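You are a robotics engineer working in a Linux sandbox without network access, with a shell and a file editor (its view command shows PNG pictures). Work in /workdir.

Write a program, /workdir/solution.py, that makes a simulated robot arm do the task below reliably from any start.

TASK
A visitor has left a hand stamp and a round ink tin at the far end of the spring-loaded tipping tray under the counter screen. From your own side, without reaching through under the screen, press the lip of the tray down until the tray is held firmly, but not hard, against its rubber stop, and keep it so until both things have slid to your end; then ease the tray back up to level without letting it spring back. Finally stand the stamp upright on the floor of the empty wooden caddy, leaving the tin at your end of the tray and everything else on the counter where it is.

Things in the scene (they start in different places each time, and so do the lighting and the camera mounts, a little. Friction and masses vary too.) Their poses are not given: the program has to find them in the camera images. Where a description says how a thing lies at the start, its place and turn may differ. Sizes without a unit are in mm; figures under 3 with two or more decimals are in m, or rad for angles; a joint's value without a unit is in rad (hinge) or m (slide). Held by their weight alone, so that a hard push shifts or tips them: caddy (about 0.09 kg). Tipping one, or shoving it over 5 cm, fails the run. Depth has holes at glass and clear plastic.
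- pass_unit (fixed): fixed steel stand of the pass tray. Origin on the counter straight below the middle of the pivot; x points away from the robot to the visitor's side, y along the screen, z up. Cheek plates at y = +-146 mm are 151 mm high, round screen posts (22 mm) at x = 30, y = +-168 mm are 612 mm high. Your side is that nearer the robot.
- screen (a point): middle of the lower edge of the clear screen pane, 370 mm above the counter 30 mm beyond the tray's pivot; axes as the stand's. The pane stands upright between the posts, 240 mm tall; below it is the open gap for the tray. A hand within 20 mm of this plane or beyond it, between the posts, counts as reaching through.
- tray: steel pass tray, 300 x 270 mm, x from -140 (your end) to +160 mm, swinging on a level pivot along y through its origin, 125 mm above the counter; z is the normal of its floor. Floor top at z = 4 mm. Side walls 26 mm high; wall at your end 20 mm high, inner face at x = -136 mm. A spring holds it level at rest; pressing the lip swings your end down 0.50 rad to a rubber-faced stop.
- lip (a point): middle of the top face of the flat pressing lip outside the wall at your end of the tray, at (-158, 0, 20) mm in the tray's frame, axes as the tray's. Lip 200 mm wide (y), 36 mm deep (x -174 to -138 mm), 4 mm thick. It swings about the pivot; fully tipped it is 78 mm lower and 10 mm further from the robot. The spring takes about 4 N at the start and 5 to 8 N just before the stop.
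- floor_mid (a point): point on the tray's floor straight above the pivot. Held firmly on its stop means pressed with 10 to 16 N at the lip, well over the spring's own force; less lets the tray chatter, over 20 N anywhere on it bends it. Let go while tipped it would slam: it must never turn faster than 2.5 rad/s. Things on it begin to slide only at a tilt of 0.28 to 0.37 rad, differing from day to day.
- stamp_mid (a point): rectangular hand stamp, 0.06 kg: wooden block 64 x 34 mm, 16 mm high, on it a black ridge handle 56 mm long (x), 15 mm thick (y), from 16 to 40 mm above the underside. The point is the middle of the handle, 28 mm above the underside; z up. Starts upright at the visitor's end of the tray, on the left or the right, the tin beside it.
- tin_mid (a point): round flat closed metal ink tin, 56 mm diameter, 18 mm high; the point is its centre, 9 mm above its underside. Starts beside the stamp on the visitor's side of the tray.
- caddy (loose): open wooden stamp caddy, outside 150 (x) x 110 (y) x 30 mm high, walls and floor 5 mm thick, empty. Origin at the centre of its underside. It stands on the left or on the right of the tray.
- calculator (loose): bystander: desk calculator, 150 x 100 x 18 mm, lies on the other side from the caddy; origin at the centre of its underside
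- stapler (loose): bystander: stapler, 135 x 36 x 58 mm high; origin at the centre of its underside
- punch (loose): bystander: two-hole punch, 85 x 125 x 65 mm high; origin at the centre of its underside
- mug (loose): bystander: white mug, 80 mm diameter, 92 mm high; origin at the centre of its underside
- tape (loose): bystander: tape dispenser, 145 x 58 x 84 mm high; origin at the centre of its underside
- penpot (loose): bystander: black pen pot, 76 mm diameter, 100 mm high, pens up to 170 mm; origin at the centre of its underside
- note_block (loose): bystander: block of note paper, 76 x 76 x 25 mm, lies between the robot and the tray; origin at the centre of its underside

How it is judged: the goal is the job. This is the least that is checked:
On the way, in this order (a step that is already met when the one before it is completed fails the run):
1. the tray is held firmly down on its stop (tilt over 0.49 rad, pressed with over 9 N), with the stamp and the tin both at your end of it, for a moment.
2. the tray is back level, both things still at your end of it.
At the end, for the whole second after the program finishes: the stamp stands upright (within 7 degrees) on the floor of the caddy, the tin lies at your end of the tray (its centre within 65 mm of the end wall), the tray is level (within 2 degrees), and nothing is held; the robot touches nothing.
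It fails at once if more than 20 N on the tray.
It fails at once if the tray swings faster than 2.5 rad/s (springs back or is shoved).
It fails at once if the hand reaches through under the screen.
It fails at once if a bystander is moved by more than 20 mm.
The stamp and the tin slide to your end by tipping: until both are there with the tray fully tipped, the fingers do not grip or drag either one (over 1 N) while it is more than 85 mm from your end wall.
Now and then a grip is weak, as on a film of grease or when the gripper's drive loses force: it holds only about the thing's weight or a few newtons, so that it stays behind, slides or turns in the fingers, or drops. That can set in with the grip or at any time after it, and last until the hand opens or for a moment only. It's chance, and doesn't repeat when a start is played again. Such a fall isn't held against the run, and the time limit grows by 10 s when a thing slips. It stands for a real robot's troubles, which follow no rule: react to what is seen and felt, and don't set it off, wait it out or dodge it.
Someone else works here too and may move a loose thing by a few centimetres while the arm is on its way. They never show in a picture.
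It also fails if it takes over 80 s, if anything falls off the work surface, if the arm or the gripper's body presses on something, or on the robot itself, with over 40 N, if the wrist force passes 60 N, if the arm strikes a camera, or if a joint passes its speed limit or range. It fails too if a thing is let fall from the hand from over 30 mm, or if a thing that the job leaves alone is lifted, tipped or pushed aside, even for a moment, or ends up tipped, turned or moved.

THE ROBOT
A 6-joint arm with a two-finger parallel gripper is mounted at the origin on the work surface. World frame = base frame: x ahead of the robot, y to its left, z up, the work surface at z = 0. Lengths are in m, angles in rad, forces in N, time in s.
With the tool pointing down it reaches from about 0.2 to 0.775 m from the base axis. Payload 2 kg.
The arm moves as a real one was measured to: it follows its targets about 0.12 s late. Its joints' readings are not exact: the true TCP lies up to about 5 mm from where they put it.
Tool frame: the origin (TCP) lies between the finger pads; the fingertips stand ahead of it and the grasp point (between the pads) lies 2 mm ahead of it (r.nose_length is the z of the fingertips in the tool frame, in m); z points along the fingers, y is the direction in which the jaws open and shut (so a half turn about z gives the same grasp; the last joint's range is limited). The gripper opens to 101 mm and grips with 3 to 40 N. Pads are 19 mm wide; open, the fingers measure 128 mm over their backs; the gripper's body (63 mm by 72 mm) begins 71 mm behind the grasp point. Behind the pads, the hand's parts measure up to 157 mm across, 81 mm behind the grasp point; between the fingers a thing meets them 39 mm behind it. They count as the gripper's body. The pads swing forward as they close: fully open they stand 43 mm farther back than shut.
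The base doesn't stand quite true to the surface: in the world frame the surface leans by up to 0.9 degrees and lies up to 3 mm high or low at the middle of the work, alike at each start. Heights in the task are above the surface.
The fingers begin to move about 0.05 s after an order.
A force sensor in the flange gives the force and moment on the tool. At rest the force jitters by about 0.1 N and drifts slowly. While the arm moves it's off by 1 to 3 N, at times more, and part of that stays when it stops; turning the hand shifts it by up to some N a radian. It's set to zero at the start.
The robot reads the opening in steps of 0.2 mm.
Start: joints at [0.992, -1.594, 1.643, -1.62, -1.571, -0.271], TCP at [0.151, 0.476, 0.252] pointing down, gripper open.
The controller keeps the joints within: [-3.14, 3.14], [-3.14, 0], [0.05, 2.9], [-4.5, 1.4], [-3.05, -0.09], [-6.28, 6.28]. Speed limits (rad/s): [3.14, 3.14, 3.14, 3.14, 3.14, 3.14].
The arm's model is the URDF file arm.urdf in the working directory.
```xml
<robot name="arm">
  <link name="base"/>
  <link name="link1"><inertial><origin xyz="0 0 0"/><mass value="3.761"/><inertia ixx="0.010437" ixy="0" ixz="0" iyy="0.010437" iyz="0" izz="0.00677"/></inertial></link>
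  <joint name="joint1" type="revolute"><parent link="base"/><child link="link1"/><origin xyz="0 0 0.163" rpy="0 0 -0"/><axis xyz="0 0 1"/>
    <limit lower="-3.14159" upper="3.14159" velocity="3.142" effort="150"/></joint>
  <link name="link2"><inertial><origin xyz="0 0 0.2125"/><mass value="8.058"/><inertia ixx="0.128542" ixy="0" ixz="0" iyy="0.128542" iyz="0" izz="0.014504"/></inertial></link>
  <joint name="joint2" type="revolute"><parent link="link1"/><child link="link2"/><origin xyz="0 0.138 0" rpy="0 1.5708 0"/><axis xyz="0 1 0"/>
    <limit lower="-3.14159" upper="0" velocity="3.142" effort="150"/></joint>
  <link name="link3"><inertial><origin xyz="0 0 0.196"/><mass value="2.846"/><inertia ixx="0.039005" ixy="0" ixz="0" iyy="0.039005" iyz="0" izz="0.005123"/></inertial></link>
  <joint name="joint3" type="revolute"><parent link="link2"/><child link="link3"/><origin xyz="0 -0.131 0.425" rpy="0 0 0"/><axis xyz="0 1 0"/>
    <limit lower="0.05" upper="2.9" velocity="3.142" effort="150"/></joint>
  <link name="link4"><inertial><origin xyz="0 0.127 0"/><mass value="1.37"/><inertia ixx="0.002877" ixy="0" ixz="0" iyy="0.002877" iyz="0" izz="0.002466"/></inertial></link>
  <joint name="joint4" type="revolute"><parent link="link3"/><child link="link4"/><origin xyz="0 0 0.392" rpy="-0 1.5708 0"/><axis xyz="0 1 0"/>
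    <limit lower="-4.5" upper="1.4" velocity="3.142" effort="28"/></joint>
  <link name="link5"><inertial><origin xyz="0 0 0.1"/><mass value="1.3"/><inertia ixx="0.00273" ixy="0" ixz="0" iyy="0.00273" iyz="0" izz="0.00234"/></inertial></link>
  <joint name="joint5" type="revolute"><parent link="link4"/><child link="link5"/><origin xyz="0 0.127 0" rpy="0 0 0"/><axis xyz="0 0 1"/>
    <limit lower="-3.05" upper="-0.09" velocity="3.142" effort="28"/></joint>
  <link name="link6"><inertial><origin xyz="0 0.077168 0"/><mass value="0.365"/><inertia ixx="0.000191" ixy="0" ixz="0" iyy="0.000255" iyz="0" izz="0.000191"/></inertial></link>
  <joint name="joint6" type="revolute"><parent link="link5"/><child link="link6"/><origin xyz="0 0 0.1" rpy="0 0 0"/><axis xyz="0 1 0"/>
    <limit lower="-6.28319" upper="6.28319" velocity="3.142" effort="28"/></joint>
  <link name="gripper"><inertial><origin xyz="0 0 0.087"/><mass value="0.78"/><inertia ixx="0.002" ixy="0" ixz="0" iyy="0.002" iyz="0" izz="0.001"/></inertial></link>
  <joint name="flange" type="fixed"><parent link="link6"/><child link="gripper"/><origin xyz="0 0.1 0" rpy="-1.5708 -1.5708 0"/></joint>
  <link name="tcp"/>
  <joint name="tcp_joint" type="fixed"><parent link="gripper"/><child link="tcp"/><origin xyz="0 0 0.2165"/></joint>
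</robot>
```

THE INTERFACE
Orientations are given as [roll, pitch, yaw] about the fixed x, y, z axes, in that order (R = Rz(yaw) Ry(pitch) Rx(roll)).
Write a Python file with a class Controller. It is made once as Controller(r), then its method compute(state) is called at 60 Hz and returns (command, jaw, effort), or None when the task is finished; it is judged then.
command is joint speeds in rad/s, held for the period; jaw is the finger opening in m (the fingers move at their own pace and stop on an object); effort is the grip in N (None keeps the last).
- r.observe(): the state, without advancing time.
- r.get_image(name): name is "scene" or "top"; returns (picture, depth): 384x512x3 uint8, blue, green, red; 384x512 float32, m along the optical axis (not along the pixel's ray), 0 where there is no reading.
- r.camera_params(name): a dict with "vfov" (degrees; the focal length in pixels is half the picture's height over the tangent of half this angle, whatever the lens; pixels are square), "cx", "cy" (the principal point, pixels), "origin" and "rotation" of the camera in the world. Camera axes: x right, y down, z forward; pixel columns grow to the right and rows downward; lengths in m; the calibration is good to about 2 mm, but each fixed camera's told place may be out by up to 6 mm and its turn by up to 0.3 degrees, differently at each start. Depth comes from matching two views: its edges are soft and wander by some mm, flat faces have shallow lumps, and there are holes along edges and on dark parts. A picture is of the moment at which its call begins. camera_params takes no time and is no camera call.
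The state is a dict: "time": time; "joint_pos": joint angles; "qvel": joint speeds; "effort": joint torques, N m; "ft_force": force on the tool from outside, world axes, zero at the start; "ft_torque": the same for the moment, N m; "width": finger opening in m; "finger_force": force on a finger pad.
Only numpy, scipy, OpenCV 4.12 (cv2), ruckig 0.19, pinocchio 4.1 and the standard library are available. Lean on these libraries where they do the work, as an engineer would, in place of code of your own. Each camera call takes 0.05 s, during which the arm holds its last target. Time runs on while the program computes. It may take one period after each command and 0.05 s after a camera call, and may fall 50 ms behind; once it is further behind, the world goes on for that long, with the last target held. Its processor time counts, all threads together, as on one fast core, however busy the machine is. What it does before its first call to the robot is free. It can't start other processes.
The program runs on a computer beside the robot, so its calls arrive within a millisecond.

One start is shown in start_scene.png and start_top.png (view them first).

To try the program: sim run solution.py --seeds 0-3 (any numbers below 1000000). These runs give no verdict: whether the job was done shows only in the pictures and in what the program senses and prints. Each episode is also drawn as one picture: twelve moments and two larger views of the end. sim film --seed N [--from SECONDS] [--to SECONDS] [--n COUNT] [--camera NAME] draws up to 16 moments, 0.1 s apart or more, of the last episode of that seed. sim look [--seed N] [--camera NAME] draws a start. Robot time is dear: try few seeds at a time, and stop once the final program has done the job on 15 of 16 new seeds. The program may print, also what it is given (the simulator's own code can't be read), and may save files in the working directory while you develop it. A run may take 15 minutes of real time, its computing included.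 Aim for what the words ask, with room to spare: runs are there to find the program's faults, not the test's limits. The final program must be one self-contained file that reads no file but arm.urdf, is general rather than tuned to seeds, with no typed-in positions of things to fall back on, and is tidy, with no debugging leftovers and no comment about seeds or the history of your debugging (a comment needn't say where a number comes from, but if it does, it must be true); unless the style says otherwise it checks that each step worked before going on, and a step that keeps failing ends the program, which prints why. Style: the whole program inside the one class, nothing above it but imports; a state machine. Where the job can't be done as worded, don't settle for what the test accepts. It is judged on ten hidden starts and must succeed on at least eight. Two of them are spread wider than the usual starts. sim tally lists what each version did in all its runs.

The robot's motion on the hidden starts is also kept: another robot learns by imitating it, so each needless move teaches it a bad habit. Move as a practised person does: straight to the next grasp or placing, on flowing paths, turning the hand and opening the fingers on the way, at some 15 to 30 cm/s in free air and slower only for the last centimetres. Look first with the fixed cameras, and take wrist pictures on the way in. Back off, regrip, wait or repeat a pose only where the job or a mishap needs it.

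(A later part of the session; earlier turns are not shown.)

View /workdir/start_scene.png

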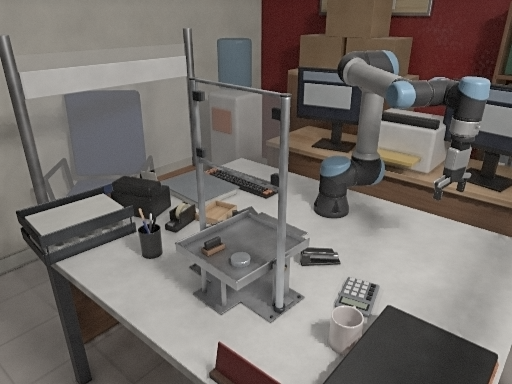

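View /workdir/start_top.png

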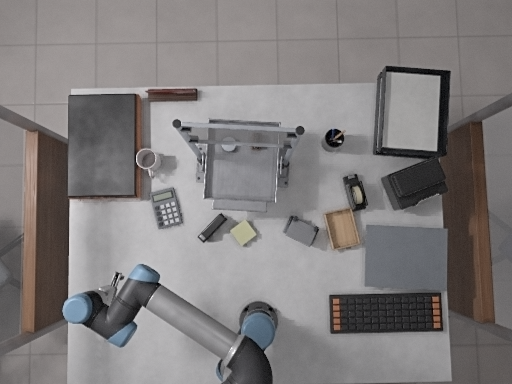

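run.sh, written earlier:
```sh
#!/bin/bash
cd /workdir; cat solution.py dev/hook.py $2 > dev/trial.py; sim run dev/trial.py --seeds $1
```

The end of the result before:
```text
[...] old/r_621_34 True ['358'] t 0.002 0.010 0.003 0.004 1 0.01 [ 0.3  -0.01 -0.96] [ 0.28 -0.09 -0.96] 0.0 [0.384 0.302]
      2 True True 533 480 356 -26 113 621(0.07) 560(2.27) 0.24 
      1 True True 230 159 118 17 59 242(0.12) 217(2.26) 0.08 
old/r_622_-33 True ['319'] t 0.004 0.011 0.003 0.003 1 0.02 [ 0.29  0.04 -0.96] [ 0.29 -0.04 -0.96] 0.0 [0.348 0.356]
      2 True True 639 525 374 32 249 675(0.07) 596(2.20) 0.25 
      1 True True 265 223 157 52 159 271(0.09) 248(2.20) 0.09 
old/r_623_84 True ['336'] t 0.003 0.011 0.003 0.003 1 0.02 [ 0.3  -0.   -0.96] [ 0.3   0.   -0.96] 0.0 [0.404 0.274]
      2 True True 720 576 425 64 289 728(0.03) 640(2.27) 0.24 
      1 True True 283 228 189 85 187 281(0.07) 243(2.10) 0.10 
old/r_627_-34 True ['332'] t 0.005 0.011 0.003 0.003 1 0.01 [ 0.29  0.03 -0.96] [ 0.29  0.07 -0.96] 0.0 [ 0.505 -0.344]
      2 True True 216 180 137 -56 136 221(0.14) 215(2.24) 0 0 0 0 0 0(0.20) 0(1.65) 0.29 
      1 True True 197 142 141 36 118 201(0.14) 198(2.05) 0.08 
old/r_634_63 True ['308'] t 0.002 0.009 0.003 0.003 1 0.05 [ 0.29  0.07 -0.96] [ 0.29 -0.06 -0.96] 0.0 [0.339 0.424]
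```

```bash
cd /workdir; mv data/r_* data/old/; (echo "WHEN=(.1,.85);NDROP=2;ROLL=0"; cat dev/drop.py) > dev/dropA.py; (echo "WHEN=(.62,.8);NDROP=1;ROLL=.95"; cat dev/drop.py) > dev/dropB.py
F='drawn|approach|touch $|check_level|set_down|printed| hold $| tip |ease tilt|caddy True| grip $|lower $|brake|slips from'
dev/run.sh 17-22 dev/dropA.py | grep -v -E "$F"
```

```text
seed 17: ran (15.71 s, 0.86 s of it while the program computed)
  peaks (forces smoothed over 0.04 s; joint_speed as a share of its limit): {'wrist_N': 31.17, 'joint_speed': 0.47}
       stamp (array([0.52 , 0.041, 0.149]), array([ 0.  ,  0.  , -0.11]), True, 281) sup 0.129
    7.73 reach 1 True 0.0 [ 0.29 -0.03 -0.96]
    9.13 carry w 14.3 ff 15.6[ 0.29  0.06 -0.96]
       DROP at 0.62 [ 0.462 -0.19   0.209]
       stamp (array([ 0.38 , -0.318,  0.021]), array([ 1.57,  0.  , -1.06]), False, 78) sup 0.004
       stamp (array([ 0.406, -0.326,  0.019]), array([1.95, 0.  , 2.33]), False, 205) sup 0.005
    11.0 s: the stamp does not stand in the caddy; trying again.
    11.00 reach 0 False 7.2 [ 0.21  0.2  -0.96]
    13.1 s: the stamp cannot be gripped; trying again.
    13.08 back_off 
       stamp (array([ 0.398, -0.322,  0.025]), array([ 0.  , -0.  ,  2.05]), True, 369) sup 0.005
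       stamp (array([ 0.398, -0.322,  0.025]), array([ 0.  , -0.  ,  2.06]), True, 374) sup 0.005
    Done: the stamp stands in the caddy.
    13.87 finished 
    key 625_-3
seed 18: ran (31.67 s, 1.3 s of it while the program computed)
  peaks (forces smoothed over 0.04 s; joint_speed as a share of its limit): {'wrist_N': 13.12, 'joint_speed': 0.56}; upsets: ['caddy was moved 35 mm at 11.0 s']
       stamp (array([ 0.49 , -0.056,  0.149]), array([ 0.  ,  0.  , -0.15]), True, 339) sup 0.129
    7.64 reach 1 True 0.0 [ 0.29 -0.04 -0.96]
    9.09 carry w 14.3 ff 15.4[ 0.3   0.02 -0.96]
       DROP at 0.65 [0.452 0.259 0.212]
       stamp (array([0.445, 0.299, 0.013]), array([1.95, 0.  , 0.64]), False, 741) sup -0.001
    11.2 s: the stamp does not stand in the caddy; trying again.
    11.24 reach 0 False 7.3 [ 0.18 -0.24 -0.96]
    13.79 carry w 63.8 ff 15.5[-0.06 -0.29 -0.96]
       DROP at 0.71 [0.428 0.412 0.192]
       stamp (array([0.476, 0.409, 0.006]), array([ 1.02, -0.36,  0.91]), False, 184) sup 0.005
       stamp (array([0.439, 0.529, 0.017]), array([ 2.14,  0.11, -3.13]), False, 372) sup -0.000
    15.7 s: the stamp does not stand in the caddy; trying again.
    15.74 reach 2 False 11.6 [-0.3   0.02 -0.96]
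    19.01 carry w 42.6 ff 14.6[-0.29 -0.03 -0.96]
    21.21 release dz 3.2
    21.39 back_off 
       stamp (array([0.405, 0.426, 0.025]), array([ 0.  , -0.  ,  0.04]), True, 455) sup 0.005
       stamp (array([0.408, 0.431, 0.019]), array([ 1.95, -0.  ,  3.14]), False, 591) sup 0.005
    22.2 s: the stamp does not stand in the caddy; trying again.
    22.18 reach 0 True 3.3 [-0.   -0.72 -0.7 ]
    25.76 carry w 63.4 ff 16.9[-0.02  0.64 -0.76]
    29.07 release dz 4.5
    29.24 back_off 
       stamp (array([0.414, 0.422, 0.025]), array([ 0.  , -0.  ,  0.08]), True, 728) sup 0.005
    Done: the stamp stands in the caddy.
    30.01 finished 
    key 594_-2
seed 19: ran (21.24 s, 0.89 s of it while the program computed)
  peaks (forces smoothed over 0.04 s; joint_speed as a share of its limit): {'wrist_N': 13.07, 'joint_speed': 0.73}
       stamp (array([0.521, 0.113, 0.149]), array([ 0.  , -0.  ,  2.82]), True, 318) sup 0.129
    7.74 reach 1 True 0.1 [ 0.28 -0.09 -0.96]
    9.18 carry w 14.3 ff 15.6[ 0.3   0.01 -0.96]
       DROP at 0.21 [0.523 0.105 0.182]
       stamp (array([0.522, 0.088, 0.148]), array([ 0. , -0. ,  2.9]), True, 564) sup 0.128
    10.2 s: the stamp does not stand in the caddy; trying again.
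    10.18 reach 1 True 0.0 [ 0.29 -0.07 -0.96]
    11.69 carry w 14.3 ff 15.4[ 0.3   0.01 -0.96]
       DROP at 0.22 [0.524 0.078 0.183]
       stamp (array([0.53 , 0.091, 0.142]), array([ 1.95, -0.  ,  2.92]), False, 902) sup 0.128
    12.7 s: the stamp does not stand in the caddy; trying again.
    12.71 reach 0 True 6.2 [-0.16 -0.7  -0.7 ]
    15.33 carry w 63.8 ff 17.0[-0.02  0.64 -0.76]
    18.40 release dz 3.7
    18.57 back_off 
       stamp (array([ 0.485, -0.262,  0.025]), array([ 0.  , -0.  ,  3.12]), True, 306) sup 0.005
       stamp (array([ 0.478, -0.264,  0.025]), array([ 0.  , -0.  ,  0.17]), True, 228) sup 0.005
    Done: the stamp stands in the caddy.
    19.33 finished 
    key 616_56
seed 20: ran (29.49 s, 1.59 s of it while the program computed)
  peaks (forces smoothed over 0.04 s; joint_speed as a share of its limit): {'wrist_N': 13.31, 'joint_speed': 0.77}; upsets: ['caddy was moved 26 mm at 1.1 s']
       stamp (array([ 0.471, -0.044,  0.149]), array([ 0.  , -0.  ,  0.26]), True, 363) sup 0.129
    7.86 reach 1 True 0.1 [ 0.29  0.08 -0.96]
    9.29 carry w 14.3 ff 15.4[ 0.29  0.05 -0.96]
       DROP at 0.56 [0.4   0.184 0.207]
       stamp (array([0.282, 0.422, 0.002]), array([ 0.89, -0.23, -2.9 ]), False, 215) sup 0.005
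       stamp (array([0.333, 0.299, 0.019]), array([ 1.48, -0.04,  0.14]), False, 348) sup 0.006
    11.2 s: the stamp does not stand in the caddy; trying again.
    11.16 reach 0 True 2.0 [-0.1   0.71 -0.7 ]
    14.70 carry w 64.0 ff 16.7[ 0.08 -0.62 -0.78]
       DROP at 0.31 [0.331 0.318 0.093]
       stamp (array([0.331, 0.304, 0.011]), array([ 2.2 , -0.03, -3.02]), False, 381) sup 0.005
       stamp (array([0.378, 0.435, 0.003]), array([1.03, 0.26, 3.11]), False, 199) sup 0.005
    16.1 s: the stamp does not stand in the caddy; trying again.
    16.05 reach 0 False 7.2 [-0.04  0.29 -0.96]
    18.04 carry w 63.8 ff 13.8[-0.04  0.29 -0.96]
    20.91 release dz -7.3
    21.07 back_off 
       stamp (array([0.28 , 0.421, 0.003]), array([ 0.92, -0.22, -2.79]), False, 218) sup 0.005
       stamp (array([0.332, 0.378, 0.019]), array([ 1.95, -0.  ,  0.16]), False, 430) sup 0.005
    21.9 s: the stamp does not stand in the caddy; trying again.
    21.86 reach 0 True 3.0 [-0.11  0.71 -0.7 ]
    23.59 carry w 63.4 ff 15.7[ 0.09 -0.64 -0.76]
    26.89 release dz 6.8
    27.06 back_off 
       stamp (array([0.329, 0.395, 0.025]), array([ 0.  , -0.  ,  0.13]), True, 706) sup 0.005
    Done: the stamp stands in the caddy.
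    27.82 finished 
    key 575_-92
seed 21: ran (12.65 s, 0.37 s of it while the program computed)
  peaks (forces smoothed over 0.04 s; joint_speed as a share of its limit): {'wrist_N': 12.9, 'joint_speed': 0.26}
       stamp (array([0.538, 0.004, 0.149]), array([ 0.  , -0.  ,  0.01]), True, 325) sup 0.129
    7.15 reach 1 True 0.0 [ 0.3   0.   -0.96]
    8.60 carry w 14.3 ff 15.0[ 0.29 -0.04 -0.96]
       DROP at 0.82 [0.459 0.348 0.164]
       stamp (array([0.445, 0.376, 0.025]), array([ 0.  , -0.  ,  3.04]), True, 548) sup 0.005
    Done: the stamp stands in the caddy.
    10.93 finished 
    key 641_69
seed 22: ran (20.07 s, 0.92 s of it while the program computed)
  peaks (forces smoothed over 0.04 s; joint_speed as a share of its limit): {'wrist_N': 15.86, 'joint_speed': 0.51}
       stamp (array([0.541, 0.015, 0.149]), array([ 0.  ,  0.  , -2.99]), True, 403) sup 0.129
    8.34 reach 1 True 0.0 [ 0.29  0.05 -0.96]
    9.79 carry w 14.3 ff 15.7[ 0.3  -0.01 -0.96]
       DROP at 0.11 [0.544 0.016 0.157]
       stamp (array([0.544, 0.016, 0.15 ]), array([ 0.  , -0.  ,  0.11]), True, 385) sup 0.130
       stamp (array([0.544, 0.016, 0.151]), array([ 0.  ,  0.  , -3.02]), True, 360) sup 0.131
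    10.6 s: the stamp does not stand in the caddy; trying again.
    10.57 reach 1 True 0.0 [ 0.29  0.03 -0.96]
    12.10 carry w 14.3 ff 15.7[ 0.3  -0.01 -0.96]
       DROP at 0.77 [ 0.471 -0.312  0.192]
       stamp (array([ 0.443, -0.365,  0.019]), array([ 1.95, -0.  ,  2.73]), False, 107) sup 0.005
       stamp (array([ 0.431, -0.363,  0.019]), array([ 1.95, -0.  ,  3.02]), False, 133) sup 0.005
    14.3 s: the stamp does not stand in the caddy; trying again.
    14.33 reach 0 False 10.6 [ 0. -0. -1.]
    17.6 s: the stamp cannot be gripped; trying again.
    17.65 back_off 
       stamp (array([ 0.429, -0.361,  0.025]), array([ 0.  , -0.  ,  2.82]), True, 241) sup 0.005
    Done: the stamp stands in the caddy.
    18.43 finished 
    key 647_-41
6 run
```

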